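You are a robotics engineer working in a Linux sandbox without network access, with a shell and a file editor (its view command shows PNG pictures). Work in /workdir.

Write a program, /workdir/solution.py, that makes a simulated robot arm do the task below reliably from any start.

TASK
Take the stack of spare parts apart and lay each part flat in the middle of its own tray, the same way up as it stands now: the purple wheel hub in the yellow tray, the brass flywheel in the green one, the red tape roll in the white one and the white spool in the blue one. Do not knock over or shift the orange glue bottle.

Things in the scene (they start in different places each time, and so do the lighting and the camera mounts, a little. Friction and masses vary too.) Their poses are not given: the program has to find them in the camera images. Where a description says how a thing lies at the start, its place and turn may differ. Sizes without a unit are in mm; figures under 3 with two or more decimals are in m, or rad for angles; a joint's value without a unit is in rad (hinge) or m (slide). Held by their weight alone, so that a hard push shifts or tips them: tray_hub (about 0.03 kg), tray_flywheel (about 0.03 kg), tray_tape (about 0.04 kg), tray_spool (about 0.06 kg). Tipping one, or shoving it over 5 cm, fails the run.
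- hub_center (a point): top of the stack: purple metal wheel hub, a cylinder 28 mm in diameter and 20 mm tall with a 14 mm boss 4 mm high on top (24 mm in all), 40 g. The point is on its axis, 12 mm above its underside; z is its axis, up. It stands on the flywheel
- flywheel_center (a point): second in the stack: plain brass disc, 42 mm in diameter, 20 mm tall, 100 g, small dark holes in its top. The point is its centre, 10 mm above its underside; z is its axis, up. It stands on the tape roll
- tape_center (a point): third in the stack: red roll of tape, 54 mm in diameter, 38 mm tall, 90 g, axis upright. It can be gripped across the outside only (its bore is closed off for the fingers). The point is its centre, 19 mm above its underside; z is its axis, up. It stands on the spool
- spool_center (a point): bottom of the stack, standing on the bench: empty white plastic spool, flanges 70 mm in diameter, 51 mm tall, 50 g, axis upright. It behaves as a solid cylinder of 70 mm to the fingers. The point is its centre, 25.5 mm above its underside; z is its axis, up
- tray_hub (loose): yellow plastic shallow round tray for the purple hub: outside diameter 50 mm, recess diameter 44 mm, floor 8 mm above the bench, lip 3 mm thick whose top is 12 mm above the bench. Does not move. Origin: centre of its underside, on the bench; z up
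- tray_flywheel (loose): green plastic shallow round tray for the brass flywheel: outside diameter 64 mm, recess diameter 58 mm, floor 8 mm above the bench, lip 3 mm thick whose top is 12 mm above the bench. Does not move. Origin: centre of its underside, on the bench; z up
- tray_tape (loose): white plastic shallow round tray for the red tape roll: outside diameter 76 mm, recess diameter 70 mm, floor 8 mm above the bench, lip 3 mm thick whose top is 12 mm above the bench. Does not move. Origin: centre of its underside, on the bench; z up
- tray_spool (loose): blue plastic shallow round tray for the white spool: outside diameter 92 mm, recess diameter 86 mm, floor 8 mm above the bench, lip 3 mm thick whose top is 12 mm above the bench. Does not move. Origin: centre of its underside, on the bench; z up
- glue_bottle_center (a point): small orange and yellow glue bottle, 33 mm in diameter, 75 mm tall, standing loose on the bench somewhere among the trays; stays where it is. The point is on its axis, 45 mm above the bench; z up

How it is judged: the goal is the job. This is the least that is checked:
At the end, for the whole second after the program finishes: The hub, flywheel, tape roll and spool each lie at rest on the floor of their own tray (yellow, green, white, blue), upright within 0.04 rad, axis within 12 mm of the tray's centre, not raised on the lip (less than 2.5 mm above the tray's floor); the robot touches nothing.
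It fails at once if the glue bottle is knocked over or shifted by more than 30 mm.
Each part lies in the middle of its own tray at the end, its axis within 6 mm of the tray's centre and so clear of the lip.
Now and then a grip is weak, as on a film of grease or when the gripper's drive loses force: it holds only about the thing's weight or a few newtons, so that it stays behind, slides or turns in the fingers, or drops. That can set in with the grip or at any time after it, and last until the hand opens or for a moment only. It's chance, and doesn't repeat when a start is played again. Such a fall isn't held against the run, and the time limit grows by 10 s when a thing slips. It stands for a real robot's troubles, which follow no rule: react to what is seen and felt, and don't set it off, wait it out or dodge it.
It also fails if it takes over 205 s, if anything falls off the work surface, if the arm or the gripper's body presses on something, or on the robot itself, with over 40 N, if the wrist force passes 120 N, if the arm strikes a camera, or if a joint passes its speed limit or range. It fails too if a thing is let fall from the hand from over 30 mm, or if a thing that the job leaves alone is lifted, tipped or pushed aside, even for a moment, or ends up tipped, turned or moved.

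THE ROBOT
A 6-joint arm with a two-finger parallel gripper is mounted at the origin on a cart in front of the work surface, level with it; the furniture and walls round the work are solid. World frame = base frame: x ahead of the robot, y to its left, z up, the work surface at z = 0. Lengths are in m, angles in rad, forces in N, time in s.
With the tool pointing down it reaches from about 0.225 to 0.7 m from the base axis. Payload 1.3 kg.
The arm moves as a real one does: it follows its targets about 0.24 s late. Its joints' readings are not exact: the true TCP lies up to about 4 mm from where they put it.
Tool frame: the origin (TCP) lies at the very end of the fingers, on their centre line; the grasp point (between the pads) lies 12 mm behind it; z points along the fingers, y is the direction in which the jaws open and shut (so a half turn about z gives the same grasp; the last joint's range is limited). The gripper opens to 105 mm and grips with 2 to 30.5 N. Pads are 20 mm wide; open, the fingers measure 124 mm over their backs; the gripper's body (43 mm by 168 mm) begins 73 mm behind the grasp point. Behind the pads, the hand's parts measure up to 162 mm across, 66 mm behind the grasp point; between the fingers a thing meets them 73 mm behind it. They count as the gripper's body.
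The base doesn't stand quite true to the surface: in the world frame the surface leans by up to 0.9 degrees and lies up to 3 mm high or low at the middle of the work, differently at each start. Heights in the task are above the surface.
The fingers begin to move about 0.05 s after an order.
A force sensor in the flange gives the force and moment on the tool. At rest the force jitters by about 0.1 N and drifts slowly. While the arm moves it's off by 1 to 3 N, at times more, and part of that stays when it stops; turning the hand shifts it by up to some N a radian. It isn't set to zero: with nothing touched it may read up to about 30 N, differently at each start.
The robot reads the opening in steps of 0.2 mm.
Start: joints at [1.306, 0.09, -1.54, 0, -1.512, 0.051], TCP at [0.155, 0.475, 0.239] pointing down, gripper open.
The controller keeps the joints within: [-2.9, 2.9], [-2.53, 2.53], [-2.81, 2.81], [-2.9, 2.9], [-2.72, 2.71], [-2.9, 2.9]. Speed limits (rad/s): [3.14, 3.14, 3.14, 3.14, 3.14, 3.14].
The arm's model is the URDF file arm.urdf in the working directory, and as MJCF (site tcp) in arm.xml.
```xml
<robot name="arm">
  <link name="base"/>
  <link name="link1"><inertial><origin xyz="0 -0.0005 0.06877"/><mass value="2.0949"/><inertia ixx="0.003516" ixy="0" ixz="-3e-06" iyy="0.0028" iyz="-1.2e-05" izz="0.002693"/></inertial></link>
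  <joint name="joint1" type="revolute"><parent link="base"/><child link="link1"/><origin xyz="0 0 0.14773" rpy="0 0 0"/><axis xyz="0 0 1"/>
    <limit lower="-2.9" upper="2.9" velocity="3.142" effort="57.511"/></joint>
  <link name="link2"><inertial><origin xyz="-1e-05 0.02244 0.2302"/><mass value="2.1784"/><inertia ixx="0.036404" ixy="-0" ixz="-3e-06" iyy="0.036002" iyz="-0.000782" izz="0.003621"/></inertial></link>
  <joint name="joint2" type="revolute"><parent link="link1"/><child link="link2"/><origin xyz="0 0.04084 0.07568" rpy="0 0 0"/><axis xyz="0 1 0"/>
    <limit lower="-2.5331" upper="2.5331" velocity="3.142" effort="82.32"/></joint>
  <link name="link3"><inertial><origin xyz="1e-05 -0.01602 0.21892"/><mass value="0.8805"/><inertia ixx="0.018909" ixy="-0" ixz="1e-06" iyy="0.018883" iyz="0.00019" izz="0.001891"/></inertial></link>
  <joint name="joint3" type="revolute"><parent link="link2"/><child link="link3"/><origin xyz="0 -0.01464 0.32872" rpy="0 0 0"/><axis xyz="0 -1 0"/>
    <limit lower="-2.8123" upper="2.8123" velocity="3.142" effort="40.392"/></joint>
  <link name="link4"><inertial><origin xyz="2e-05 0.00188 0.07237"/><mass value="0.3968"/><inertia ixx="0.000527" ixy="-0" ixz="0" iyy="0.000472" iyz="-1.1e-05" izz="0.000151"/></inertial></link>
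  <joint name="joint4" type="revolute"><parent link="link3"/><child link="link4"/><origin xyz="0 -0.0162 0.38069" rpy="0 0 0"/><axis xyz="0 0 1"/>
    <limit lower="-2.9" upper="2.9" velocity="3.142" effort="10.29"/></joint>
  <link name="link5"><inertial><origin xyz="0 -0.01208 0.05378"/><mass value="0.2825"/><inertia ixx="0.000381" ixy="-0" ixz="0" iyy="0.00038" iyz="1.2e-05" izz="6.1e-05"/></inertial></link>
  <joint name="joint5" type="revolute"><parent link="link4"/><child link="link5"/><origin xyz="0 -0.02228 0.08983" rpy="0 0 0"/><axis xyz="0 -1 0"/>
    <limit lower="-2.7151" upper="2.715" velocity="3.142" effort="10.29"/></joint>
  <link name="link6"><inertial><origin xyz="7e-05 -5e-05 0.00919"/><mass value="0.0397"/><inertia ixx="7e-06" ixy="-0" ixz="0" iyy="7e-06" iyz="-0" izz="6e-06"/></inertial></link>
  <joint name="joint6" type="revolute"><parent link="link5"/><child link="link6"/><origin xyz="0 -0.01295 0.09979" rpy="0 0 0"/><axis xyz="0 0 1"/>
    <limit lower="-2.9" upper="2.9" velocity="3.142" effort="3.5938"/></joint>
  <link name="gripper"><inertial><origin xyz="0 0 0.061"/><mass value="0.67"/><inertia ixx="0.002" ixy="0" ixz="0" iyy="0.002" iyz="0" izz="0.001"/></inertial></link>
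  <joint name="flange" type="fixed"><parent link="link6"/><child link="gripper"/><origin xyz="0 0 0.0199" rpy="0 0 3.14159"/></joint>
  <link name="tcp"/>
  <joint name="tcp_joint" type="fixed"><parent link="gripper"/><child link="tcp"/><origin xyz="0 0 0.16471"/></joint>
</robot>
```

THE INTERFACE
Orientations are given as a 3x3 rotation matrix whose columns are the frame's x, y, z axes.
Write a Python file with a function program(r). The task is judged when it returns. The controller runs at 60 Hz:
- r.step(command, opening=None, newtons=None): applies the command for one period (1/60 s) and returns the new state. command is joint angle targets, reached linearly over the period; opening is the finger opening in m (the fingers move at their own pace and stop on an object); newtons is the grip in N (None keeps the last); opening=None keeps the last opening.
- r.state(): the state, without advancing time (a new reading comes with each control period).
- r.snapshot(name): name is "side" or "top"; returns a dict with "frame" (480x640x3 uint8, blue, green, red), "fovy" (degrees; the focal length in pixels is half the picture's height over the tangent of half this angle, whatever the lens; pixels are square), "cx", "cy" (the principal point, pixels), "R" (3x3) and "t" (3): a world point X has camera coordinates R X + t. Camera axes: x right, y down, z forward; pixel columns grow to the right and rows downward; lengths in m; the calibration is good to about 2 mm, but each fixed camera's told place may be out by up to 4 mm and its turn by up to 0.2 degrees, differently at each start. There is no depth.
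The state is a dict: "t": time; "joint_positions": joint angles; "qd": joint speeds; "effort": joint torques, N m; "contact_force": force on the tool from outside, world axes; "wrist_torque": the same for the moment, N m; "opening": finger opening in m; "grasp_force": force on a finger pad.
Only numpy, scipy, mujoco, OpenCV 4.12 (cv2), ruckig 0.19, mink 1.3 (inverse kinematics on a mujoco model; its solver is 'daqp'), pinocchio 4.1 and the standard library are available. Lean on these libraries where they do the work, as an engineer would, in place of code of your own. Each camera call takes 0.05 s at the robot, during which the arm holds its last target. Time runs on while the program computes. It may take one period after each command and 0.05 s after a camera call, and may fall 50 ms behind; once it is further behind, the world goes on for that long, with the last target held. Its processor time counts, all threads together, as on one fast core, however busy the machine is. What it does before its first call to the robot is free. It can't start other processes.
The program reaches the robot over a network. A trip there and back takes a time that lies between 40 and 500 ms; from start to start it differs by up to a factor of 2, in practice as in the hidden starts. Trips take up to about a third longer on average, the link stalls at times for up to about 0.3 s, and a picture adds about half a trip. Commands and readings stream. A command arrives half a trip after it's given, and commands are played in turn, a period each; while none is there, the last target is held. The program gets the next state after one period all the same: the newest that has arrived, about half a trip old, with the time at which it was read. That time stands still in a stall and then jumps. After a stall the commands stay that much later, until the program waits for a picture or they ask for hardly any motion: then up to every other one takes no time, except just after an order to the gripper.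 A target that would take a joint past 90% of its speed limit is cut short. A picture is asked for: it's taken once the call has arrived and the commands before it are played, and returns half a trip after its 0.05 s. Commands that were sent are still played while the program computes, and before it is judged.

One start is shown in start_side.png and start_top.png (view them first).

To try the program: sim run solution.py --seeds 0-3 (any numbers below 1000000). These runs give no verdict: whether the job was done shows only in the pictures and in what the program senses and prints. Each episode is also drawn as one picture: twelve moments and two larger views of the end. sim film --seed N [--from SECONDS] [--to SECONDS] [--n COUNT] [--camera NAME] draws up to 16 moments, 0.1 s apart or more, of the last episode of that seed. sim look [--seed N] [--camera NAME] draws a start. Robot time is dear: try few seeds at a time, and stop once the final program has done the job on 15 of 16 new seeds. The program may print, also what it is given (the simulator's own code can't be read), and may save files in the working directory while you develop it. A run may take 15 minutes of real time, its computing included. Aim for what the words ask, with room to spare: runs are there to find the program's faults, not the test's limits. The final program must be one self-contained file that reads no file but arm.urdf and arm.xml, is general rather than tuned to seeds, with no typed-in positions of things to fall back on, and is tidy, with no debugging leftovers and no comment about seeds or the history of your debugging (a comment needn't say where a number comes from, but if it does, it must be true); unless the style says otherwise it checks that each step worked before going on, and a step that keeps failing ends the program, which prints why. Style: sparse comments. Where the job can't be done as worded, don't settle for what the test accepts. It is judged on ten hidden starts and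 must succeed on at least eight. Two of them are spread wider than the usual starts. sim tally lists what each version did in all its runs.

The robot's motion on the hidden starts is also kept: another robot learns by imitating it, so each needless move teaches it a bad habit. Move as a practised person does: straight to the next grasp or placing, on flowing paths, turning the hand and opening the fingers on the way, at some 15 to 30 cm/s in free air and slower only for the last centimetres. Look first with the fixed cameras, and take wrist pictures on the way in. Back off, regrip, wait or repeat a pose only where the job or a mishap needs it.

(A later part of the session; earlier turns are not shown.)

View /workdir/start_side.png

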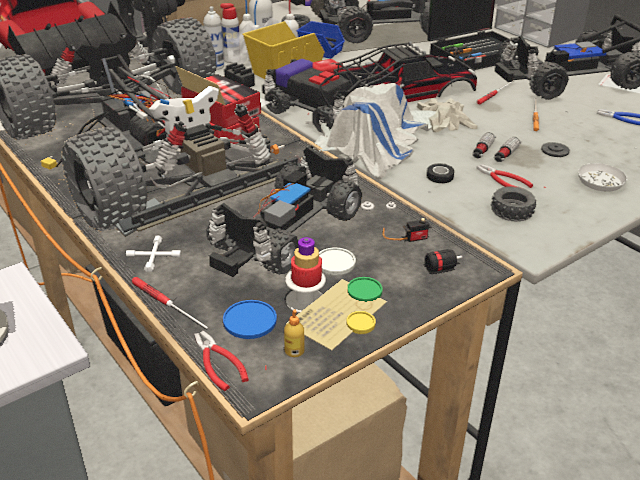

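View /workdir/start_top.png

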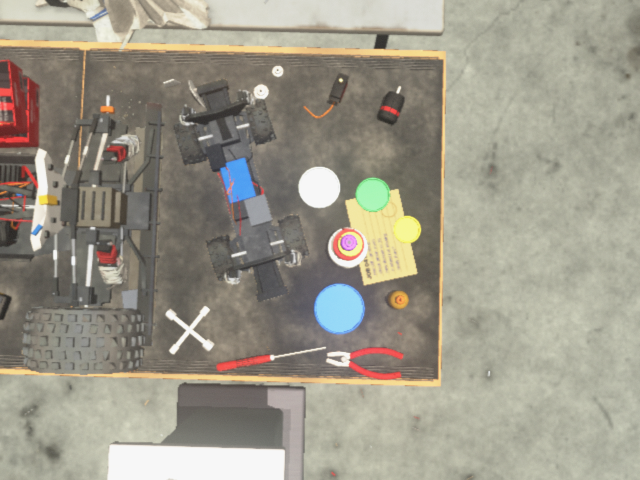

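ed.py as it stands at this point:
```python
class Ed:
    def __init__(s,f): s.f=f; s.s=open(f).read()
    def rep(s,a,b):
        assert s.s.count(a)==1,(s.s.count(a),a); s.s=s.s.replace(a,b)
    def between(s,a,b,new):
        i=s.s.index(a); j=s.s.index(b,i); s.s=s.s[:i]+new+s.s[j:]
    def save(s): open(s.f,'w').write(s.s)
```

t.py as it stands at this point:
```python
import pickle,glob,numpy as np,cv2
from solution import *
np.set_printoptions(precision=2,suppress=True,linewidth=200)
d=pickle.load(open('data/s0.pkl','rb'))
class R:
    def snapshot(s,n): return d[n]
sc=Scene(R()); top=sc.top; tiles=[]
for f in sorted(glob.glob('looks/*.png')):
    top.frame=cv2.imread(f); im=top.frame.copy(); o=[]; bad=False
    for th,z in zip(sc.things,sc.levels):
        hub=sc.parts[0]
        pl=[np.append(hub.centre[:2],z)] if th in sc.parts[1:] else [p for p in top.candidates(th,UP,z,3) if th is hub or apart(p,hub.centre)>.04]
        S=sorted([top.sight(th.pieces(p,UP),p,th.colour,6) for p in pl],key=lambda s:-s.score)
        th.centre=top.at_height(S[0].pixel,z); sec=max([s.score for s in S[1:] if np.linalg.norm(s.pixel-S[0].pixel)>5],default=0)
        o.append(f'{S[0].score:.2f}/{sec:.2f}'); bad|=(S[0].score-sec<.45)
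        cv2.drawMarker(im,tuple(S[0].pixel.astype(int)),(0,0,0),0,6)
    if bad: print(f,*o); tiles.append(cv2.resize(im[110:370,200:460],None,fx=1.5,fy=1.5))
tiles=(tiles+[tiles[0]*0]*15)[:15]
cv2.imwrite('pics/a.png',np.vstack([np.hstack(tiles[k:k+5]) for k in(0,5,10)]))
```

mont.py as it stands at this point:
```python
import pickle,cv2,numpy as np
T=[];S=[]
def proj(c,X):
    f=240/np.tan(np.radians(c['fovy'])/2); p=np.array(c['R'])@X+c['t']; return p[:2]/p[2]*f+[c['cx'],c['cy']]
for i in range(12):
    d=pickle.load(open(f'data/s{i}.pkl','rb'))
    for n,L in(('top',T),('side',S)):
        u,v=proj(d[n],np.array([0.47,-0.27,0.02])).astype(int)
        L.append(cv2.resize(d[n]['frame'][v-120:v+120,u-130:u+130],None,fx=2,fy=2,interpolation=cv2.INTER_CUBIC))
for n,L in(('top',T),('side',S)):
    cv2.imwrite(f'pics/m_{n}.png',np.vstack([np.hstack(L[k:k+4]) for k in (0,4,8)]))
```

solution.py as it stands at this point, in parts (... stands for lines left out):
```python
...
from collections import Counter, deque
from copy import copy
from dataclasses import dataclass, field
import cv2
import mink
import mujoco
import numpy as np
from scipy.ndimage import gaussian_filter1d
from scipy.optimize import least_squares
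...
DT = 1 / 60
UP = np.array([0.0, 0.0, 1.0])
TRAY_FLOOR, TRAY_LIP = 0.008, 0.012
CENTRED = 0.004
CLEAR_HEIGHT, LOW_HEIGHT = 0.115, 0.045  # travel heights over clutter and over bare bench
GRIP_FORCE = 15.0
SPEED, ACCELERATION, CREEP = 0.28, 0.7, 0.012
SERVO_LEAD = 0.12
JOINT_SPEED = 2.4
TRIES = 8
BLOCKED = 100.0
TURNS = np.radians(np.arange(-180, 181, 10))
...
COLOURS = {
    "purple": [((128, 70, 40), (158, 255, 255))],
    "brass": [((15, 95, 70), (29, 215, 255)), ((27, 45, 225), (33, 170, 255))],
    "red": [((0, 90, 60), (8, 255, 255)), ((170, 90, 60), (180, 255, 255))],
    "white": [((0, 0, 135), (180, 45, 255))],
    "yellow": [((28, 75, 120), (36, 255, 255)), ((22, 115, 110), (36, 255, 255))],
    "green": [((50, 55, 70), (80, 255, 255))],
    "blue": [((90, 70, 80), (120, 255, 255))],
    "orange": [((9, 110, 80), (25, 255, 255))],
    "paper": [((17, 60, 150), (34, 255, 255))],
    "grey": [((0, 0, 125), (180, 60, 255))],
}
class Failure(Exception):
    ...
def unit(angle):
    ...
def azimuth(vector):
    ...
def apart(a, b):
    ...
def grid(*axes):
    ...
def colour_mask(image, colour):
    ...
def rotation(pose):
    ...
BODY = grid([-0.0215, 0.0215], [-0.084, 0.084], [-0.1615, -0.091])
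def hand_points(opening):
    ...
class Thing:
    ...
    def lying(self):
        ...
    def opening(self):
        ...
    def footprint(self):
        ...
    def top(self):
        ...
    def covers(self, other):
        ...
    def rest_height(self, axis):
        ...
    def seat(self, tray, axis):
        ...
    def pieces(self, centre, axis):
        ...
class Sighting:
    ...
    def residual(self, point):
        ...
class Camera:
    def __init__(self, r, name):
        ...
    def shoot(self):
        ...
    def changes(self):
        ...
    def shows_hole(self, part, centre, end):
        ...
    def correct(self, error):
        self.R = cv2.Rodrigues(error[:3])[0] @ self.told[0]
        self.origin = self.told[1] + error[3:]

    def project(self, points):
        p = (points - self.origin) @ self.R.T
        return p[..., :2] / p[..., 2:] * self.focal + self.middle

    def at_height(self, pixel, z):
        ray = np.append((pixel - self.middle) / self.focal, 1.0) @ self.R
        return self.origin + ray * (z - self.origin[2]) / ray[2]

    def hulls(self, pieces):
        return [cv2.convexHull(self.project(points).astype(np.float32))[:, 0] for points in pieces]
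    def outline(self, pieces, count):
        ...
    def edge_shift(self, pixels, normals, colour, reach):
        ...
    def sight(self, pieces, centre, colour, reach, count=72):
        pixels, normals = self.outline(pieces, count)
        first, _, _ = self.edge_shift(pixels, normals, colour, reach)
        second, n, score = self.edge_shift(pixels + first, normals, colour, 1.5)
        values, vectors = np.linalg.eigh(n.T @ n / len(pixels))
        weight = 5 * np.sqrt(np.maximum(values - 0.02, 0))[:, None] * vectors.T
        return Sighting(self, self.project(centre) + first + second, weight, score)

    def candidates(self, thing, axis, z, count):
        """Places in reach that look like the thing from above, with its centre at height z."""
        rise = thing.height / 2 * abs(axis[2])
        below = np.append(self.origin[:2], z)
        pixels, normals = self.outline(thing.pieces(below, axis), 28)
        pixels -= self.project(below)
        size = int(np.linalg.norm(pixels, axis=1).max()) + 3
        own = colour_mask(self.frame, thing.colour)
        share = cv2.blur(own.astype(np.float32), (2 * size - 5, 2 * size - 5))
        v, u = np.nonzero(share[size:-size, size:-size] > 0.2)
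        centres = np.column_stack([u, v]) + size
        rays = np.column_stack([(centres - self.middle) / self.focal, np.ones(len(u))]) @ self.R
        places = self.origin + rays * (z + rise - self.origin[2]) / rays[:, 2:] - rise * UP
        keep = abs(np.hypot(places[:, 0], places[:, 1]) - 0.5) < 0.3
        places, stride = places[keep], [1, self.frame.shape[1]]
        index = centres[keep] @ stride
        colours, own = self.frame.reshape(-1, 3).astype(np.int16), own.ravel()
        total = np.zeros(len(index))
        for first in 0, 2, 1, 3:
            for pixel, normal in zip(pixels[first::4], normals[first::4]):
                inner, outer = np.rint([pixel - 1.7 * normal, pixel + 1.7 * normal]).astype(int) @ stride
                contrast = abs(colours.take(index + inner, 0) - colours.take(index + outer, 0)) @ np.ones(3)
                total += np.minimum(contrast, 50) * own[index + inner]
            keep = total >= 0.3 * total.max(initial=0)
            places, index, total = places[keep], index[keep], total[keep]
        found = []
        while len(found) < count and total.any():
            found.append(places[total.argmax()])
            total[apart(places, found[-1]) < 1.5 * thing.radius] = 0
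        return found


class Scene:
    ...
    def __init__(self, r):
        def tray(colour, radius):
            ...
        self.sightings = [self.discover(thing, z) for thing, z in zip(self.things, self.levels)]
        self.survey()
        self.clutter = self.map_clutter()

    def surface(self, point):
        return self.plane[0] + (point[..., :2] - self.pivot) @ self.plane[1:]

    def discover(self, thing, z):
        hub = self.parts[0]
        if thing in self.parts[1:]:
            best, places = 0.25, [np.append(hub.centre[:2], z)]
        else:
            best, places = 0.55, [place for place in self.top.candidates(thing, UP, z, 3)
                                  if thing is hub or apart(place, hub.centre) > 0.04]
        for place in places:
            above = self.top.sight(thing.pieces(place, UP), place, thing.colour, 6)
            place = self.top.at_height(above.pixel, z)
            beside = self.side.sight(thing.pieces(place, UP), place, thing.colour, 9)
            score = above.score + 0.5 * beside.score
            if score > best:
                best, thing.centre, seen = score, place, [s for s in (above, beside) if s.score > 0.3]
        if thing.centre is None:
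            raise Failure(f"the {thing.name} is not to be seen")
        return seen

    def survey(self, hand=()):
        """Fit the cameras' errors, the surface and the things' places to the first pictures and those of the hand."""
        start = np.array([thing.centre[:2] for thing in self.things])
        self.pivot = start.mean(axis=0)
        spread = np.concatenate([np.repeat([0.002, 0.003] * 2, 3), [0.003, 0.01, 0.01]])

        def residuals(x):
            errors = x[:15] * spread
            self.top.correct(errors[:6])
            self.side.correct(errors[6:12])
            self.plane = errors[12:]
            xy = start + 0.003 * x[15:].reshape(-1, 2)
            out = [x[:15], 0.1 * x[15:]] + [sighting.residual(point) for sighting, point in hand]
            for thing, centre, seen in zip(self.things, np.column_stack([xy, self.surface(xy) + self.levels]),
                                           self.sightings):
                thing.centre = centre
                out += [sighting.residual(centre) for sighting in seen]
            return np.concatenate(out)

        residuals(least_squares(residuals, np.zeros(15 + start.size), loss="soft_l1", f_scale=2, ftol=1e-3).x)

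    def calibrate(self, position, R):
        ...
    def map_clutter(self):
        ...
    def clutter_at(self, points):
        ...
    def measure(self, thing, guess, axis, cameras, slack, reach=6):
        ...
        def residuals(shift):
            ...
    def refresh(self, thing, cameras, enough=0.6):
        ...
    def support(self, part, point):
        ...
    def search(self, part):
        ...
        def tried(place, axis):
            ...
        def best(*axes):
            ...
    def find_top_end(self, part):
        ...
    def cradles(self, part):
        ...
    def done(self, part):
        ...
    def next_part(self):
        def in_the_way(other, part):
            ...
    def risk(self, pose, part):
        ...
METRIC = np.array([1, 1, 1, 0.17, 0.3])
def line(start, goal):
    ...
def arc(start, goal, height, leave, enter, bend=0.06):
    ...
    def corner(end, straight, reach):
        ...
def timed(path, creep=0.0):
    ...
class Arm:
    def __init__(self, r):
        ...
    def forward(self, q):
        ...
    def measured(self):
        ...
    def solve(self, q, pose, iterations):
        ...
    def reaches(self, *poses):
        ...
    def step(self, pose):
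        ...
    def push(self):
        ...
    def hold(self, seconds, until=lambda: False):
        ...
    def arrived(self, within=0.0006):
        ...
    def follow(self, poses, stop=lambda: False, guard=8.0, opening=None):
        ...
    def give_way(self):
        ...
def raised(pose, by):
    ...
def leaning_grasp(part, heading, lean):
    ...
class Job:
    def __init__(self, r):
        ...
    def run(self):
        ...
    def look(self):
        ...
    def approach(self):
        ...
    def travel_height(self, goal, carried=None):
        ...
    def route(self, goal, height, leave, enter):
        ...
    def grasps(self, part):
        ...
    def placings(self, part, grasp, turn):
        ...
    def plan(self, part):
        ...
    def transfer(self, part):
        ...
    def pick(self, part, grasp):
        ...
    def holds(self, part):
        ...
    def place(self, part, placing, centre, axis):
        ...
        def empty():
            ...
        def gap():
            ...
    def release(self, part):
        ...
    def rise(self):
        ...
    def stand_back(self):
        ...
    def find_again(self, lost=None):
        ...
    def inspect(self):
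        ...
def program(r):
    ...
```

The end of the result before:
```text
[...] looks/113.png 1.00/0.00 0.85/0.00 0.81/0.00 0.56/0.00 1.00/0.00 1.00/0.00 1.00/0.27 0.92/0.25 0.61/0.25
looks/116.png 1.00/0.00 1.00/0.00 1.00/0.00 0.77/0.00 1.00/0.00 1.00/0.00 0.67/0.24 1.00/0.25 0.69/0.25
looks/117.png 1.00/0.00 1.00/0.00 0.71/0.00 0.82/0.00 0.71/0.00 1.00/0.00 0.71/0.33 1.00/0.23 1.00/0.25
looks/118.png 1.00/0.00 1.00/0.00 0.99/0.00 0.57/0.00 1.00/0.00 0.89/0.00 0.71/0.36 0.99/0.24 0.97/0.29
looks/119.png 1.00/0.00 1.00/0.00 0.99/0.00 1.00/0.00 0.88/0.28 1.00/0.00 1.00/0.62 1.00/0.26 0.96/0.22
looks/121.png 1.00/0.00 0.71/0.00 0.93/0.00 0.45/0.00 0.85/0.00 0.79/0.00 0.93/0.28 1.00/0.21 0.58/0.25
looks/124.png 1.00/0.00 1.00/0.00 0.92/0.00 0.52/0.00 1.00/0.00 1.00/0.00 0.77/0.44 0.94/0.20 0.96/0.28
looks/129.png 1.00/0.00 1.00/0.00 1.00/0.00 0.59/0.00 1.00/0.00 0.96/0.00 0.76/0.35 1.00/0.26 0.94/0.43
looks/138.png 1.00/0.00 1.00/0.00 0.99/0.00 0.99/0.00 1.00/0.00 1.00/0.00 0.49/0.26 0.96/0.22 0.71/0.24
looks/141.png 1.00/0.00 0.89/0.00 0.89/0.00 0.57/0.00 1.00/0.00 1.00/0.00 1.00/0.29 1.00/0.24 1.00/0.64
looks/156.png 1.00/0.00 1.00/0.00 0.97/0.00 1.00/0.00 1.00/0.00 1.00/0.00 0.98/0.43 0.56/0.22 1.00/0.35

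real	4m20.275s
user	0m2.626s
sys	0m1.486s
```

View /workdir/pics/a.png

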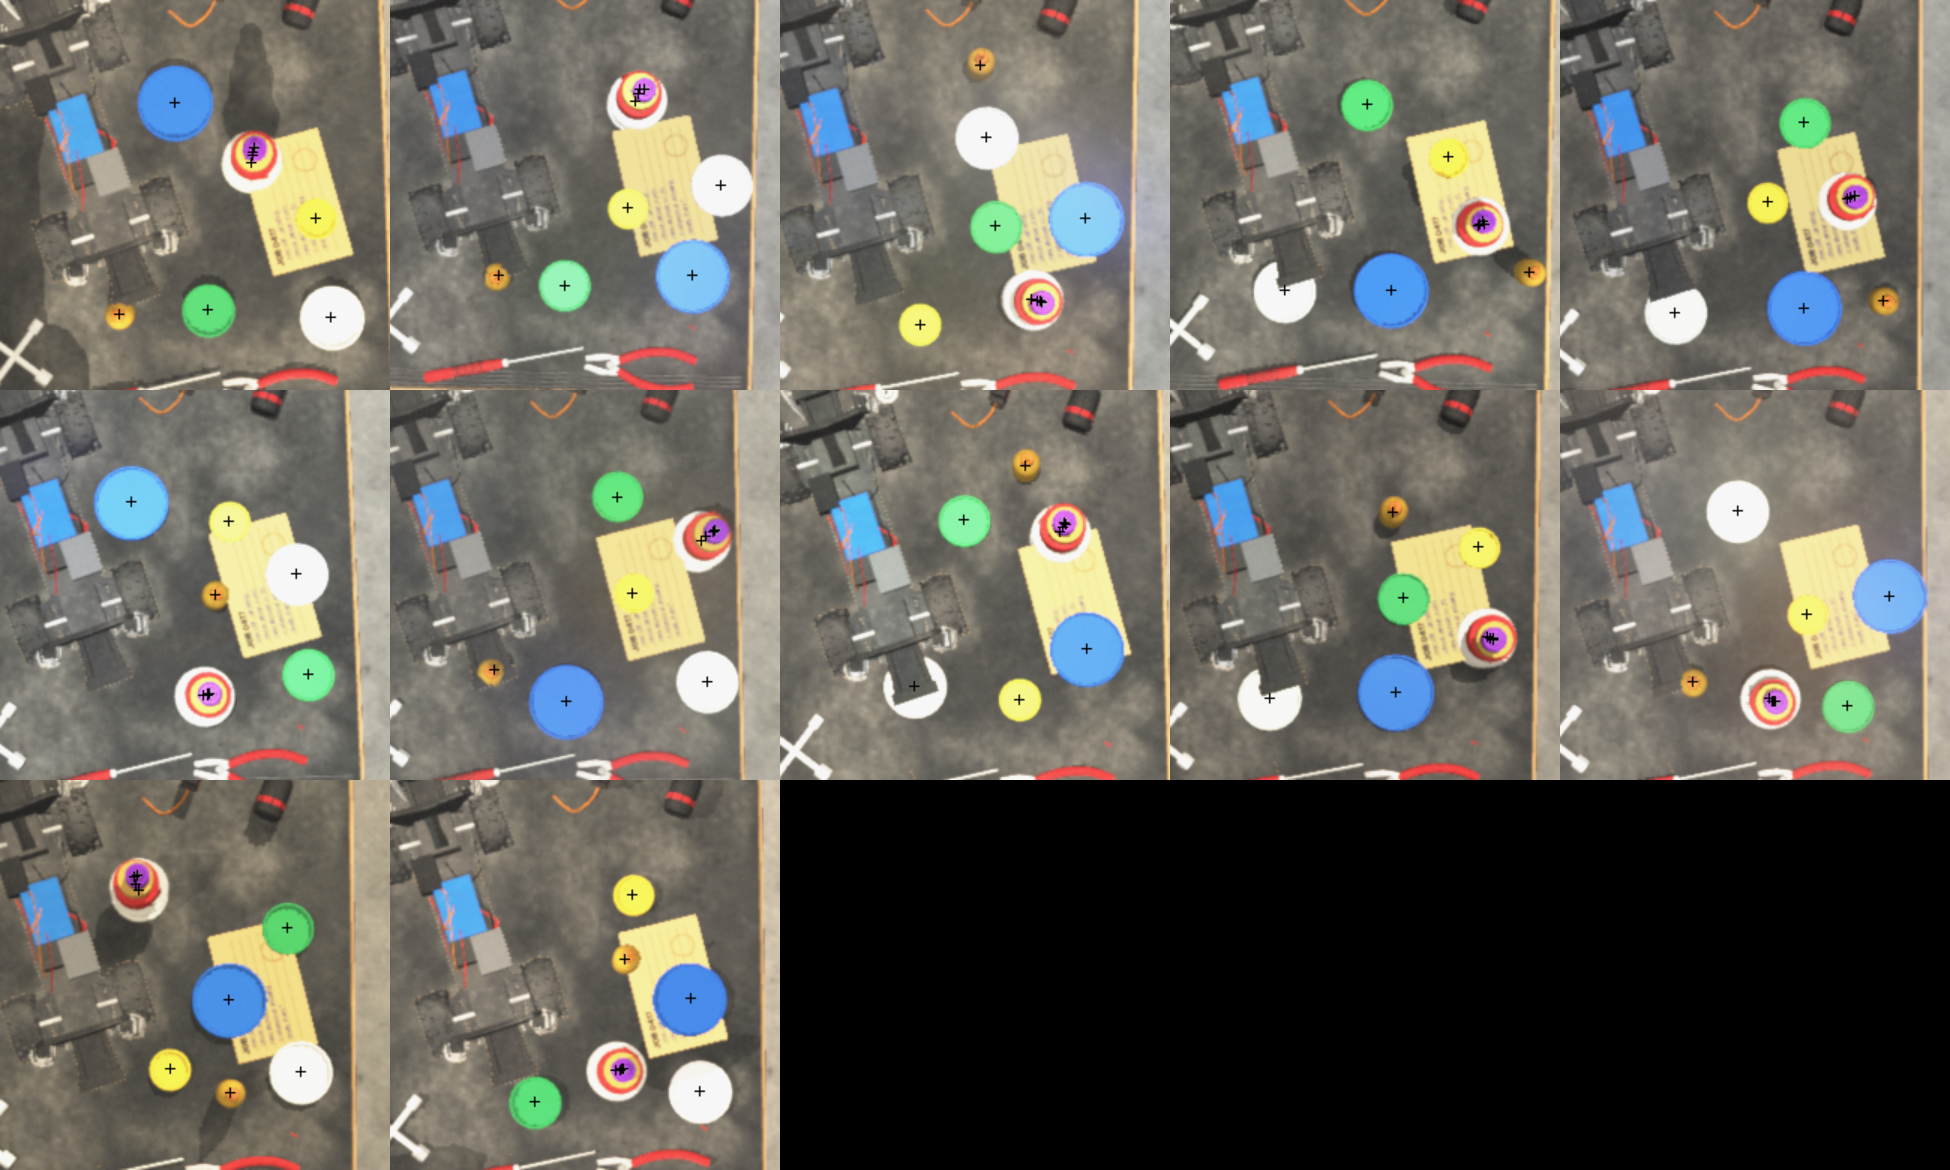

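```bash
cd /workdir; python - <<'E'
from ed import Ed
e=Ed('solution.py')
e.between("    def discover(self","    def survey(",'''    def discover(self, thing, z):
        """Find a thing whose centre is at height z, and return its sightings."""
        def fit(place, cameras):
            seen = []
            for camera in cameras:
                seen.append(camera.sight(thing.pieces(place, UP), place, thing.colour, 6 + 3 * (camera is self.side)))
                place = camera.at_height(seen[0].pixel, z) if len(seen) == 1 else place
            return seen[0].score + 0.5 * seen[1].score, place, [sighting for sighting in seen if sighting.score > 0.3]

        def fits(places, *cameras):
            return [fit(place, cameras) for place in places if thing is hub or apart(place, hub.centre) > 0.04]

        hub = self.parts[0]
        if thing in self.parts[1:]:
            enough, found = 0.25, [fit(np.append(hub.centre[:2], z), self.cameras)]
        else:
            enough, found = 0.55, fits(self.top.candidates(thing, UP, z, 3), self.top, self.side)
            if all(score < 0.8 for score, _, _ in found):
                # Something may overhang it.
                found += fits(self.side.patches(thing.colour, z), self.side, self.top)
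        score, thing.centre, seen = max(found, key=lambda fit: fit[0], default=(0, None, None))
        if score < enough:
            raise Failure(f"the {thing.name} is not to be seen")
        return seen

''')
e.rep("    def candidates(self",'''    def patches(self, colour, z):
        """Places in reach, at height z, of the sizeable patches of a colour."""
        _, _, stats, middles = cv2.connectedComponentsWithStats(colour_mask(self.frame, colour).astype(np.uint8))
        places = self.at_height(middles[1:][stats[1:, cv2.CC_STAT_AREA] > 80], z)
        return places[in_reach(places)]

    def candidates(self''')
e.between("    def at_height(","    def hulls",'''    def at_height(self, pixels, z):
        rays = (pixels - self.middle) / self.focal @ self.R[:2] + self.R[2]
        return self.origin + rays * (z - self.origin[2]) / rays[..., 2:]

''')
e.between("        rays = np.column_stack([(centres","        places, stride",'''        places = self.at_height(centres, z + rise) - rise * UP
        keep = in_reach(places)
''')
e.rep("def grid(",'''def in_reach(points):
    return abs(np.linalg.norm(points[..., :2], axis=-1) - 0.5) < 0.3


def grid(''')
e.rep('''            seen = []
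            for camera in cameras:
                seen.append(camera.sight(thing.pieces(place, UP), place, thing.colour, 6 + 3 * (camera is self.side)))
                place = camera.at_height(seen[0].pixel, z) if len(seen) == 1 else place
            return seen[0].score + 0.5 * seen[1].score, place, [sighting for sighting in seen if sighting.score > 0.3]
''','''            first = cameras[0].sight(thing.pieces(place, UP), place, thing.colour, 6)
            place = cameras[0].at_height(first.pixel, z)
            second = cameras[1].sight(thing.pieces(place, UP), place, thing.colour, 9)
            return first.score + 0.5 * second.score, place, [seen for seen in (first, second) if seen.score > 0.3]
''')
e.save()
E
cat > t.py <<'E'
import pickle,numpy as np,cv2
from solution import *
np.set_printoptions(precision=1,suppress=True,linewidth=200)
class R:
    def __init__(s,d): s.d=d
    def snapshot(s,n): return s.d[n]
for i in (2,3,6,8,11):
    d=pickle.load(open(f'data/s{i}.pkl','rb')); a=Scene(R(d)); o=[]
    for k in (4,5,8):
        e={'side':d['side'],'top':dict(d['top'],frame=d['top']['frame'].copy())}; t=a.things[k]
        cv2.circle(e['top']['frame'],tuple(a.top.project(t.centre).astype(int)),int(t.radius*560+4),(70,70,70),-1)
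        try: o.append((Scene(R(e)).things[k].centre-t.centre)*1e3)
        except Failure as f: o.append(f)
    print(i,*o)
E
python t.py; cat solution.py
```

```text
2 [0.6 0.3 0.1] [-0.5 -1.3  0.3] [ 0.3  0.5 -0.5]
3 [-0.2 -2.5  0.3] the green tray is not to be seen [ 2.4  2.4 -0.9]
6 [ 0.1 -1.3 -0.1] [ 1.4  2.5 -0. ] [ 1.7  1.3 -0.1]
8 [ 0.9  1.4 -0.5] [ 0.1 -0.4  0.1] [ 1.7  1.8 -0.2]
11 [-0.1 -0.4 -0.1] [-0.7 -0.3  0.6] [ 2.9  2.6 -0.7]
"""Take the stack of spare parts apart and stand each part in the middle of its own tray."""
from collections import Counter, deque
from copy import copy
from dataclasses import dataclass, field

import cv2
import mink
import mujoco
import numpy as np
from scipy.ndimage import gaussian_filter1d
from scipy.optimize import least_squares

cv2.setNumThreads(1)

DT = 1 / 60
UP = np.array([0.0, 0.0, 1.0])
TRAY_FLOOR, TRAY_LIP = 0.008, 0.012
CENTRED = 0.004
CLEAR_HEIGHT, LOW_HEIGHT = 0.115, 0.045  # travel heights over clutter and over bare bench
GRIP_FORCE = 15.0
SPEED, ACCELERATION, CREEP = 0.28, 0.7, 0.012
SERVO_LEAD = 0.12
JOINT_SPEED = 2.4
TRIES = 8
BLOCKED = 100.0
TURNS = np.radians(np.arange(-180, 181, 10))

# Boxes in OpenCV's hue, saturation and value.
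COLOURS = {
    "purple": [((128, 70, 40), (158, 255, 255))],
    "brass": [((15, 95, 70), (29, 215, 255)), ((27, 45, 225), (33, 170, 255))],
    "red": [((0, 90, 60), (8, 255, 255)), ((170, 90, 60), (180, 255, 255))],
    "white": [((0, 0, 135), (180, 45, 255))],
    "yellow": [((28, 75, 120), (36, 255, 255)), ((22, 115, 110), (36, 255, 255))],
    "green": [((50, 55, 70), (80, 255, 255))],
    "blue": [((90, 70, 80), (120, 255, 255))],
    "orange": [((9, 110, 80), (25, 255, 255))],
    "paper": [((17, 60, 150), (34, 255, 255))],
    "grey": [((0, 0, 125), (180, 60, 255))],
}


class Failure(Exception):
    pass


def unit(angle):
    return np.array([np.cos(angle), np.sin(angle), 0.0])


def azimuth(vector):
    return np.arctan2(vector[1], vector[0])


def apart(a, b):
    return np.linalg.norm((a - b)[..., :2], axis=-1)


def in_reach(points):
    return abs(np.linalg.norm(points[..., :2], axis=-1) - 0.5) < 0.3


def grid(*axes):
    return np.stack(np.meshgrid(*axes), -1).reshape(-1, len(axes))


def colour_mask(image, colour):
    hsv = cv2.cvtColor(image, cv2.COLOR_BGR2HSV)
    return np.any([cv2.inRange(hsv, low, high) for low, high in COLOURS[colour]], axis=0)


def rotation(pose):
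    """A pose is x, y, z of the TCP, the heading of the jaw axis, and the lean from straight down about that axis."""
    jaws = unit(pose[3])
    fingers = -np.cos(pose[4]) * UP + np.sin(pose[4]) * unit(pose[3] + np.pi / 2)
    return np.column_stack([np.cross(jaws, fingers), jaws, fingers])


BODY = grid([-0.0215, 0.0215], [-0.084, 0.084], [-0.1615, -0.091])


def hand_points(opening):
    across = opening / 2 + np.array([0.0, 0.0095])
    fingers = grid([-0.01, 0.0, 0.01], [*across, *-across], [0.0, -0.025, -0.05])
    body = grid([-0.0215, 0.0, 0.0215], np.linspace(-0.084, 0.084, 15), [-0.078, -0.105, -0.133, -0.16])
    return np.vstack([fingers, body])


@dataclass(eq=False)
class Thing:
    """A cylinder, which may carry a narrower tip."""
    name: str
    colour: str
    radius: float
    height: float
    tip: float = 0.0
    shape: tuple = ()  # how it looks, if not plain: (radius, from, to) of each section, from its centre
    marked: bool = False  # a grey hole in the middle of its top tells the two ends apart
    grip: float = 0.0  # height of the fingertips above its underside
    tray: "Thing" = None
    centre: np.ndarray = None
    axis: np.ndarray = field(default_factory=UP.copy)

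    @property
    def lying(self):
        return abs(self.axis[2]) < 0.5

    @property
    def opening(self):
        return 2 * self.radius + 0.022

    @property
    def footprint(self):
        return np.hypot(self.radius, self.height / 2) if self.lying else self.radius

    @property
    def top(self):
        return self.centre[2] + (self.radius if self.lying else self.height / 2 + self.tip)

    def covers(self, other):
        return self.centre[2] > other.top - 0.004 and apart(self.centre, other.centre) < other.footprint

    def rest_height(self, axis):
        return self.radius if abs(axis[2]) < 0.5 else self.height / 2 + self.tip * (axis[2] < 0)

    def seat(self, tray, axis):
        """Where its centre is when it rests in the middle of a tray."""
        return tray.centre + (TRAY_FLOOR - TRAY_LIP / 2 + self.rest_height(axis)) * UP

    def pieces(self, centre, axis):
        """Its shape as point sets, each of them a convex body."""
        u = np.cross(axis, UP if abs(axis[2]) < 0.5 else unit(0))
        u /= np.linalg.norm(u)
        angles = np.linspace(0, 2 * np.pi, 48, endpoint=False)[:, None]
        ring = np.cos(angles) * u + np.sin(angles) * np.cross(axis, u)
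        return [np.vstack([centre + radius * ring + along * axis for along in ends])
                for radius, *ends in self.shape or [(self.radius, -self.height / 2, self.height / 2)]]


@dataclass
class Sighting:
    camera: "Camera"
    pixel: np.ndarray
    weight: np.ndarray
    score: float

    def residual(self, point):
        return self.weight @ (self.camera.project(point) - self.pixel)


class Camera:
    def __init__(self, r, name):
        self.r, self.name = r, name
        shot = self.shoot()
        self.first = self.frame
        self.told = np.array(shot["R"]), -np.array(shot["R"]).T @ shot["t"]
        self.focal = self.frame.shape[0] / 2 / np.tan(np.radians(shot["fovy"]) / 2)
        self.middle = np.array([shot["cx"], shot["cy"]])
        self.correct(np.zeros(6))

    def shoot(self):
        shot = self.r.snapshot(self.name)
        self.frame = shot["frame"]
        return shot

    def changes(self):
        """A copy of this camera whose picture is black wherever it matches the first one."""
        now, before = (cv2.GaussianBlur(frame.astype(np.float32), (0, 0), 0.7) for frame in (self.frame, self.first))
        gain = np.median((now[::8, ::8] + 1) / (before[::8, ::8] + 1), axis=(0, 1))
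        changed = np.linalg.norm(now - gain * before, axis=2) > 11
        changed = cv2.morphologyEx(changed.astype(np.uint8), cv2.MORPH_CLOSE, np.ones((3, 3)))
        other = copy(self)
        other.frame = self.frame * changed[..., None]
        return other

    def shows_hole(self, part, centre, end):
        """Whether the middle of that end of the part is greyer than the face around it."""
        middle = self.project(centre + end * (part.height / 2 + part.tip / 2))
        saturation = cv2.cvtColor(cv2.getRectSubPix(self.frame, (9, 9), tuple(middle)), cv2.COLOR_BGR2HSV)[..., 1]
        return np.sort(saturation[2:-2, 2:-2], axis=None)[1] < 0.6 * np.percentile(saturation, 75)

    def correct(self, error):
        self.R = cv2.Rodrigues(error[:3])[0] @ self.told[0]
        self.origin = self.told[1] + error[3:]

    def project(self, points):
        p = (points - self.origin) @ self.R.T
        return p[..., :2] / p[..., 2:] * self.focal + self.middle

    def at_height(self, pixels, z):
        rays = (pixels - self.middle) / self.focal @ self.R[:2] + self.R[2]
        return self.origin + rays * (z - self.origin[2]) / rays[..., 2:]

    def hulls(self, pieces):
        return [cv2.convexHull(self.project(points).astype(np.float32))[:, 0] for points in pieces]

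    def outline(self, pieces, count):
        """Pixels and outward normals on the silhouette of some convex bodies."""
        hulls, rows = self.hulls(pieces), []
        spacing = max(cv2.arcLength(hull, True) for hull in hulls) / count
        for hull in hulls:
            edges = np.roll(hull, -1, axis=0).astype(float) - hull
            lengths = np.linalg.norm(edges, axis=1)
            ends = np.cumsum(lengths)
            s = np.arange(spacing / 2, ends[-1], spacing)
            k = np.searchsorted(ends, s)
            along = edges[k] / lengths[k, None]
            pixels = hull[k] + along * (s - ends[k] + lengths[k])[:, None]
            bare = [all(other is hull or cv2.pointPolygonTest(other, pixel, False) <= 0 for other in hulls)
                    for pixel in pixels.tolist()]
            rows.append(np.hstack([pixels, along[:, ::-1] * [1, -1]])[bare])
        return np.hsplit(np.vstack(rows), 2)

    def edge_shift(self, pixels, normals, colour, reach):
        """The shift that lays an outline on the edge of a patch, the normals that agree with it, and a score.

        Without a colour, the patch only has to be brighter than its surroundings.
        """
        s = np.arange(-reach - 3, reach + 3.1, 0.5)
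        at = (pixels[:, None] + normals[:, None] * s[:, None]).astype(np.float32)
        strip = cv2.remap(self.frame, at, None, cv2.INTER_LINEAR)
        change = strip[:, 4:-2].astype(np.float32) - strip[:, 2:-4]
        contrast = np.linalg.norm(change, axis=2)
        if colour:
            own = colour_mask(strip, colour)
            gate = own[:, :-6] * (1 - 0.65 * own[:, 6:])
        else:
            gate = colour_mask(strip, "grey")[:, :-6] * (change.sum(axis=2) < 0)
        s = s[3:-3]
        votes = gaussian_filter1d(gate * np.tanh(contrast / 35), 1.0, axis=1)
        shifts = grid(*[np.arange(-reach, reach + 0.1, 0.5)] * 2)
        shifts = shifts[np.linalg.norm(shifts, axis=1) <= reach]
        columns = np.rint((shifts @ normals.T - s[0]) * 2).astype(int)
        shift = shifts[votes[np.arange(len(pixels)), columns].sum(axis=1).argmax()]
        for _ in range(2):
            expected = normals @ shift
            near = (abs(s - expected[:, None]) < 1.6) * contrast ** 2
            found = (near @ s) / (near.sum(axis=1) + 1e-6)
            good = (abs(found - expected) < 0.8) & ((near * (gate > 0)).max(axis=1) > 12 ** 2)
            n = normals[good]
            shift = shift + np.linalg.solve(n.T @ n + np.eye(2), n.T @ (found - expected)[good])
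        return shift, n, np.mean((gate * (near > 0)).max(axis=1) * good)

    def sight(self, pieces, centre, colour, reach, count=72):
        pixels, normals = self.outline(pieces, count)
        first, _, _ = self.edge_shift(pixels, normals, colour, reach)
        second, n, score = self.edge_shift(pixels + first, normals, colour, 1.5)
        values, vectors = np.linalg.eigh(n.T @ n / len(pixels))
        weight = 5 * np.sqrt(np.maximum(values - 0.02, 0))[:, None] * vectors.T
        return Sighting(self, self.project(centre) + first + second, weight, score)

    def patches(self, colour, z):
        """Places in reach, at height z, of the sizeable patches of a colour."""
        _, _, stats, middles = cv2.connectedComponentsWithStats(colour_mask(self.frame, colour).astype(np.uint8))
        places = self.at_height(middles[1:][stats[1:, cv2.CC_STAT_AREA] > 80], z)
        return places[in_reach(places)]

    def candidates(self, thing, axis, z, count):
        """Places in reach that look like the thing from above, with its centre at height z."""
        rise = thing.height / 2 * abs(axis[2])
        below = np.append(self.origin[:2], z)
        pixels, normals = self.outline(thing.pieces(below, axis), 28)
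        pixels -= self.project(below)
        size = int(np.linalg.norm(pixels, axis=1).max()) + 3
        own = colour_mask(self.frame, thing.colour)
        share = cv2.blur(own.astype(np.float32), (2 * size - 5, 2 * size - 5))
        v, u = np.nonzero(share[size:-size, size:-size] > 0.2)
        centres = np.column_stack([u, v]) + size
        places = self.at_height(centres, z + rise) - rise * UP
        keep = in_reach(places)
        places, stride = places[keep], [1, self.frame.shape[1]]
        index = centres[keep] @ stride
        colours, own = self.frame.reshape(-1, 3).astype(np.int16), own.ravel()
        total = np.zeros(len(index))
        for first in 0, 2, 1, 3:
            for pixel, normal in zip(pixels[first::4], normals[first::4]):
                inner, outer = np.rint([pixel - 1.7 * normal, pixel + 1.7 * normal]).astype(int) @ stride
                contrast = abs(colours.take(index + inner, 0) - colours.take(index + outer, 0)) @ np.ones(3)
                total += np.minimum(contrast, 50) * own[index + inner]
            keep = total >= 0.3 * total.max(initial=0)
            places, index, total = places[keep], index[keep], total[keep]
        found = []
        while len(found) < count and total.any():
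            found.append(places[total.argmax()])
            total[apart(places, found[-1]) < 1.5 * thing.radius] = 0
        return found


class Scene:
    """Where the things are, in the frame of the arm's own joint readings."""

    def __init__(self, r):
        def tray(colour, radius):
            return Thing(colour + " tray", colour, radius, TRAY_LIP)

        self.parts = [
            Thing("hub", "purple", 0.014, 0.020, tip=0.004, grip=0.009, tray=tray("yellow", 0.025), marked=True,
                  shape=((0.0133, -0.01, 0.009), (0.007, 0.009, 0.0135))),
            Thing("flywheel", "brass", 0.021, 0.020, grip=0.009, tray=tray("green", 0.032), marked=True),
            Thing("tape roll", "red", 0.027, 0.038, grip=0.011, tray=tray("white", 0.038)),
            Thing("spool", "white", 0.035, 0.051, grip=0.016, tray=tray("blue", 0.046),
                  shape=((0.035, -0.0255, -0.0215), (0.015, -0.0255, 0.0255), (0.035, 0.0215, 0.0255))),
        ]
        self.trays = [part.tray for part in self.parts]
        self.bottle = Thing("glue bottle", "orange", 0.0165, 0.05, tip=0.025)
        self.things = [*self.parts, *self.trays, self.bottle]
        self.cameras = self.top, self.side = Camera(r, "top"), Camera(r, "side")
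        self.plane = np.zeros(3)
        self.levels = [thing.height / 2 + sum(below.height for below in self.parts[i + 1:])
                       for i, thing in enumerate(self.things)]
        self.sightings = [self.discover(thing, z) for thing, z in zip(self.things, self.levels)]
        self.survey()
        self.clutter = self.map_clutter()

    def surface(self, point):
        return self.plane[0] + (point[..., :2] - self.pivot) @ self.plane[1:]

    def discover(self, thing, z):
        """Find a thing whose centre is at height z, and return its sightings."""
        def fit(place, cameras):
            first = cameras[0].sight(thing.pieces(place, UP), place, thing.colour, 6)
            place = cameras[0].at_height(first.pixel, z)
            second = cameras[1].sight(thing.pieces(place, UP), place, thing.colour, 9)
            return first.score + 0.5 * second.score, place, [seen for seen in (first, second) if seen.score > 0.3]

        def fits(places, *cameras):
            return [fit(place, cameras) for place in places if thing is hub or apart(place, hub.centre) > 0.04]

        hub = self.parts[0]
        if thing in self.parts[1:]:
            enough, found = 0.25, [fit(np.append(hub.centre[:2], z), self.cameras)]
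        else:
            enough, found = 0.55, fits(self.top.candidates(thing, UP, z, 3), self.top, self.side)
            if all(score < 0.8 for score, _, _ in found):
                # Something may overhang it.
                found += fits(self.side.patches(thing.colour, z), self.side, self.top)
< truncated lines 342-563 >
...s):
            self.model.integrate_inplace(mink.solve_ik(self.model, [self.task], 1.0, "daqp", 1e-7, limits=[]), 1.0)
        return self.model.q.copy()

    def reaches(self, *poses):
        """Whether the joints can follow through these poses, clear of their limits and of singularities."""
        q = self.q
        for start, goal in zip([self.pose, *poses], poses):
            for pose in np.linspace(start, goal, 6)[1:]:
                q = self.solve(q, pose, 3)
                if (np.any(abs(q) > self.limits - 0.15) or max(q[2], q[4]) > -0.3
                        or np.linalg.norm(self.forward(q)[0] - pose[:3]) > 0.002):
                    return False
        return True

    def step(self, pose):
        """Command a pose, a little ahead to offset the servos' lag, over as many periods as the joints need."""
        q = self.solve(self.q, pose, 2)
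        periods = int(abs(q - self.q).max() / (JOINT_SPEED * DT)) + 1
        rate = (q - self.q) / periods
        for k in range(1, periods + 1):
            target = self.q + rate * (k + SERVO_LEAD / DT)
            self.sent = self.sent + (target - self.sent).clip(-JOINT_SPEED * DT, JOINT_SPEED * DT)
            self.state = self.r.step(self.sent, self.opening, GRIP_FORCE)
            self.forces.append(self.state["contact_force"][2])
        self.q, self.pose = q, pose

    def push(self):
        """The recent rise in upward force on the hand."""
        forces = list(self.forces)
        return np.mean(forces[-3:]) - np.median(forces[:18])

    def hold(self, seconds, until=lambda: False):
        for _ in range(round(seconds / DT)):
            if until():
                return True
            self.step(self.pose)
        return False

    def arrived(self, within=0.0006):
        return np.linalg.norm(self.measured()[0] - self.pose[:3]) < within

    def follow(self, poses, stop=lambda: False, guard=8.0, opening=None):
        """Returns "touch" on meeting something on the way down, "stop" once `stop` holds, or None at the end."""
        top = max(pose[2] for pose in poses)
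        for i, pose in enumerate(poses):
            if opening is not None and pose[2] > top - 0.02:
                self.opening = opening
            self.step(pose)
            if pose[2] < top - 0.001 and pose[2] <= poses[max(i - 1, 0)][2] and self.push() > guard:
                self.give_way()
                return "touch"
            if stop():
                for index in i + np.cumsum(np.linspace(1, 0, 20)):
                    low = min(int(index), len(poses) - 1)
                    self.step(poses[low] + index % 1 * (poses[min(low + 1, len(poses) - 1)] - poses[low]))
                return "stop"
        return None

    def give_way(self):
        """Take the target back to where the hand is, so that it stops pressing."""
        start, goal = self.pose, self.pose.copy()
        goal[2] = self.measured()[0][2] + 0.0005
        for share in (1 - np.cos(np.linspace(0, np.pi, 10)[1:])) / 2:
            self.step(start + share * (goal - start))
        self.hold(3 * DT)


def raised(pose, by):
    return pose + [0, 0, by, 0, 0]


def leaning_grasp(part, heading, lean):
    """A grasp for a quarter turn, with the pads' corners above a tray's lip both before and after the turn."""
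    next_up = -np.sign(lean) * unit(heading + np.pi / 2)
    next_rest = part.height / 2 if part.lying else part.radius
    above = max(0.007 + 0.01 * abs(np.sin(lean)) - part.rest_height(part.axis), -0.008)
    along = max(0.007 + 0.01 * np.cos(lean) - next_rest, -0.008)
    return np.array([*(part.centre + above * UP + along * next_up), heading, lean])


class Job:
    def __init__(self, r):
        self.arm = Arm(r)
        self.scene = Scene(r)

    def run(self):
        scene, tries = self.scene, Counter()
        self.approach()
        while part := scene.next_part() or self.inspect():
            tries[part] += 1
            if tries[part] > TRIES:
                raise Failure(f"the {part.name} is not in its tray after {TRIES} tries")
            mishap = self.transfer(part)
            if mishap:
                print(f"{part.name}: {mishap}")
                self.find_again(part)
        print("Done. Off centre: " + ", ".join(
            f"{part.name} {1000 * apart(part.centre, part.tray.centre):.1f} mm" for part in scene.parts))

    def look(self):
        self.arm.hold(1.5, self.arm.arrived)
        for camera in self.scene.cameras:
            camera.shoot()

    def approach(self):
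        """Come in over the stack and calibrate there, with the hand turned so that both cameras see its body."""
        arm, hub = self.arm, self.scene.parts[0]
        for turn, height in (-0.7, 0.018), (-1.4, 0.04), (0.0, 0.06):
            goal = np.array([*hub.centre[:2], hub.top + height, azimuth(hub.centre) + turn, 0.0])
            path = arc(arm.pose, goal, arm.pose[2], 0.0, 0.0, bend=0.15)
            arm.opening = hub.opening
            arm.follow(timed(path), guard=15.0)
            self.look()
            if self.scene.calibrate(*arm.measured()):
                return
        raise Failure("the cameras cannot make out the hand")

    def travel_height(self, goal, carried=None):
        """A height that clears the clutter and the things along the way."""
        scene = self.scene
        way = np.linspace(self.arm.pose[:3], goal[:3], 20)
        beside = (way[:, None] + [0.07 * unit(angle) for angle in np.arange(8) * np.pi / 4]).reshape(-1, 3)
        free = scene.clutter_at(np.vstack([way, beside]) * [1, 1, 0] + 0.06 * UP).max() < 0.3
        tops = [thing.top + 0.02 for thing in scene.things
                if thing is not carried and apart(way, thing.centre).min() < thing.footprint + 0.075]
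        return max([scene.plane[0] + (LOW_HEIGHT if free else CLEAR_HEIGHT), *tops])

    def route(self, goal, height, leave, enter):
        """An arc to the goal. The hand changes its lean only well above the bench."""
        start = self.arm.pose
        if start[4] or goal[4]:
            leave, enter = max(leave, CLEAR_HEIGHT - start[2]), max(enter, CLEAR_HEIGHT - goal[2])
            height = max(height, CLEAR_HEIGHT + 0.04)
        return arc(start, goal, height, leave, enter)

    def grasps(self, part):
        """Candidate (cost, pose, turn): `turn` is how far the hand's lean changes before it sets the part down."""
        now = self.arm.pose[3]
        if part.lying:
            across = azimuth(part.axis) + np.pi / 2
            across += np.pi * round((now - across) / np.pi)
            for heading in across + np.pi * np.arange(-1, 2):
                sign = -np.sign(unit(heading + np.pi / 2) @ part.axis)
                for cost, lean in (0.0, 45), (0.5, 35), (0.5, 55):
                    yield cost, leaning_grasp(part, heading, sign * np.radians(lean)), -sign * np.pi / 2
                tip = part.centre - min(part.radius - 0.007, 0.012) * UP
                yield 30.0, np.array([*tip, heading, 0.0]), 0.0
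        elif part.axis[2] < 0:
            for heading, lean in grid(now + TURNS[::2], np.radians([45, -45, 30, -30])):
                yield abs(abs(lean) - np.pi / 4), leaning_grasp(part, heading, lean), -np.sign(lean) * np.pi / 2
        else:
            for heading, lift in grid(now + TURNS, [0.0, 0.005]):
                tip = part.centre + (part.grip + lift - part.height / 2) * UP
                yield 600 * lift, np.array([*tip, heading, 0.0]), 0.0

    def placings(self, part, grasp, turn):
        """Candidate (cost, pose) that put the part in its tray or, while it is being turned, in any that is free."""
        scene, R = self.scene, rotation(grasp)
        offset, axis = R.T @ (part.centre - grasp[:3]), R.T @ part.axis
        for tray in [part.tray] if part.axis[2] > 0.5 else scene.cradles(part):
            for heading in grasp[3] + TURNS:
                pose = np.array([0, 0, 0, heading, grasp[4] + turn])
                R = rotation(pose)
                end = R @ axis
                pose[:3] = part.seat(tray, end) - R @ offset
                cost = scene.risk(pose, part) + 0.5 * abs(heading - grasp[3]) + 3 * (tray is not part.tray)
                if end[2] < 0.5:
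                    # Left lying, it should point across the arm, with room for the grasp that stands it up.
                    regrasp = np.array([*pose[:3], azimuth(end) + np.pi / 2, np.pi / 4])
                    cost += 10 * abs(end @ unit(azimuth(pose))) + min(scene.risk(regrasp, part), 25)
                else:
                    cost += 0.5 * (R[:, 1] @ unit(azimuth(pose[:3] - scene.side.origin))) ** 2
                yield cost, pose

    def plan(self, part):
        arm = self.arm
        options = [(cost + self.scene.risk(pose, part) + 0.5 * abs(pose[3] - arm.pose[3]), pose, turn)
                   for cost, pose, turn in self.grasps(part)]
        for cost, grasp, turn in sorted(options, key=lambda option: option[0]):
            if cost < BLOCKED and arm.reaches(grasp):
                for cost, placing in sorted(self.placings(part, grasp, turn), key=lambda option: option[0]):
                    if cost < BLOCKED and arm.reaches(grasp, placing):
                        return grasp, placing
        raise Failure(f"the hand has no room to move the {part.name}")

    def transfer(self, part):
        """Move a part towards its tray. Returns a reason to look for it again, if there is one."""
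        grasp, placing = self.plan(part)
        mishap = self.pick(part, grasp)
        if mishap:
            return mishap
        turn = rotation(placing) @ rotation(grasp).T
        centre = placing[:3] + turn @ (part.centre - grasp[:3])
        # The jaws centre the part between them, but it keeps any offset along the pads.
        position, R = self.arm.measured()
        placing[:3] += rotation(placing) @ (R.T @ (position - grasp[:3]) * [1, 0, 1])
        return self.place(part, placing, centre, turn @ part.axis)

    def pick(self, part, grasp):
        arm = self.arm
        enter = part.top + 0.006 - grasp[2]
        leave = max([0.0] + [other.top + 0.004 - arm.pose[2] for other in self.scene.parts
                             if apart(other.centre, arm.pose[:3]) < 0.03])
        if apart(arm.pose, grasp) < 0.015 and arm.pose[2] > part.top:
            path = arc(arm.pose, grasp, 0.0, 0.0, min(enter, arm.pose[2] - grasp[2]))
        else:
            path = self.route(grasp, max(self.travel_height(grasp), part.top + 0.03), leave, enter)
        if arm.follow(timed(path), opening=part.opening):
            return "the hand met something on the way in"
        arm.hold(0.1)
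        arm.opening = 0.0
        if not arm.hold(1.3, lambda: self.holds(part) and arm.state["grasp_force"] > 1.0):
            width = arm.state["opening"]
            self.release(part)
            return f"the fingers closed to {1000 * width:.0f} mm"
        return None

    def holds(self, part):
        return abs(self.arm.state["opening"] - 2 * part.radius) < 0.003

    def place(self, part, placing, centre, axis):
        arm, scene = self.arm, self.scene
        pressed = raised(placing, -0.0015)

        def empty():
            return arm.state["opening"] < 0.003

        def gap():
            return arm.measured()[0][2] - pressed[2]

        hang = placing[2] - centre[2] + part.rest_height(axis)
        if apart(arm.pose, placing) < 0.02:
            height = max(arm.pose[2], placing[2]) + 0.012
        else:
            height = max(self.travel_height(placing, part) + hang, arm.pose[2] + 0.025)
        event = arm.follow(timed(self.route(pressed, height, 0.008, 0.012), creep=0.004), lambda: not self.holds(part))
        if event == "stop" and not arm.hold(0.8, empty):
            event = arm.follow(timed(self.route(pressed, height, 0.0, 0.025), creep=0.015), empty)
        if not event:
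            arm.hold(1.2, lambda: empty() or gap() < 0.001 or arm.push() > (1.5 if gap() < 0.004 else 5.0))
        doubtful = gap() > 0.005 or not self.holds(part)
        if doubtful and not empty():
            arm.give_way()
            arm.hold(0.3 if self.holds(part) else 0.8, empty)
        if empty():
            return "it slipped out of the fingers"
        if gap() > part.height:
            raise Failure(f"something is in the way of setting the {part.name} down")
        self.release(part)
        part.centre, part.axis = centre, axis
        if placing[4] or part.lying:
            return "turned; looking how it came to rest"
        scene.side.shoot()
        seen, (score,) = scene.measure(part, centre, axis, [scene.side], 0.0003)
        # A part that is hidden from here is checked at the end, unless its landing felt wrong.
        if apart(seen, centre) > 0.005 if score > 0.85 else doubtful:
            return "it may not be in the middle of its tray"
        if following := scene.next_part():
            scene.refresh(following, [scene.side], 0.85)
        return None

    def release(self, part):
        arm = self.arm
        arm.opening = part.opening
        arm.give_way()
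        if not arm.hold(1.5, lambda: arm.state["opening"] > 2 * part.radius + 0.004):
            raise Failure("the fingers do not open")

    def rise(self):
        arm = self.arm
        arm.follow(timed(line(arm.pose, raised(arm.pose, max(CLEAR_HEIGHT - arm.pose[2], 0.0)))))

    def stand_back(self):
        """Draw the arm in towards its base, out of the cameras' way."""
        arm = self.arm
        goal = np.array([*0.26 * unit(azimuth(arm.pose))[:2], 0.2, arm.pose[3], 0.0])
        arm.follow(timed(arc(arm.pose, goal, goal[2], max(CLEAR_HEIGHT - arm.pose[2], 0.0), 0.0)))
        self.look()

    def find_again(self, lost=None):
        """Stand back and find everything anew. Returns the parts that were not seen."""
        scene = self.scene
        self.stand_back()
        for thing in [*scene.trays, scene.bottle]:
            scene.refresh(thing, [scene.top])
        if lost and not scene.search(lost):
            raise Failure(f"the {lost.name} cannot be found")
        unseen = []
        for part in scene.parts:
            covered = any(other.covers(part) for other in scene.parts)
            if not (part is lost or scene.refresh(part, scene.cameras) or covered or scene.search(part)):
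                unseen.append(part)
        return unseen

    def inspect(self):
        """Lift the hand clear and check every part. Returns one that is not in place, if any."""
        scene = self.scene
        self.rise()
        self.look()
        for tray in scene.trays:
            scene.refresh(tray, [scene.top], 0.8)
        seen = [scene.refresh(part, scene.cameras) for part in scene.parts]
        if not all(seen) or scene.next_part():
            for part in self.find_again():
                raise Failure(f"the {part.name} cannot be found")
        return scene.next_part()


def program(r):
    try:
        Job(r).run()
    except Failure as failure:
        print(f"Stopped: {failure}.")
```

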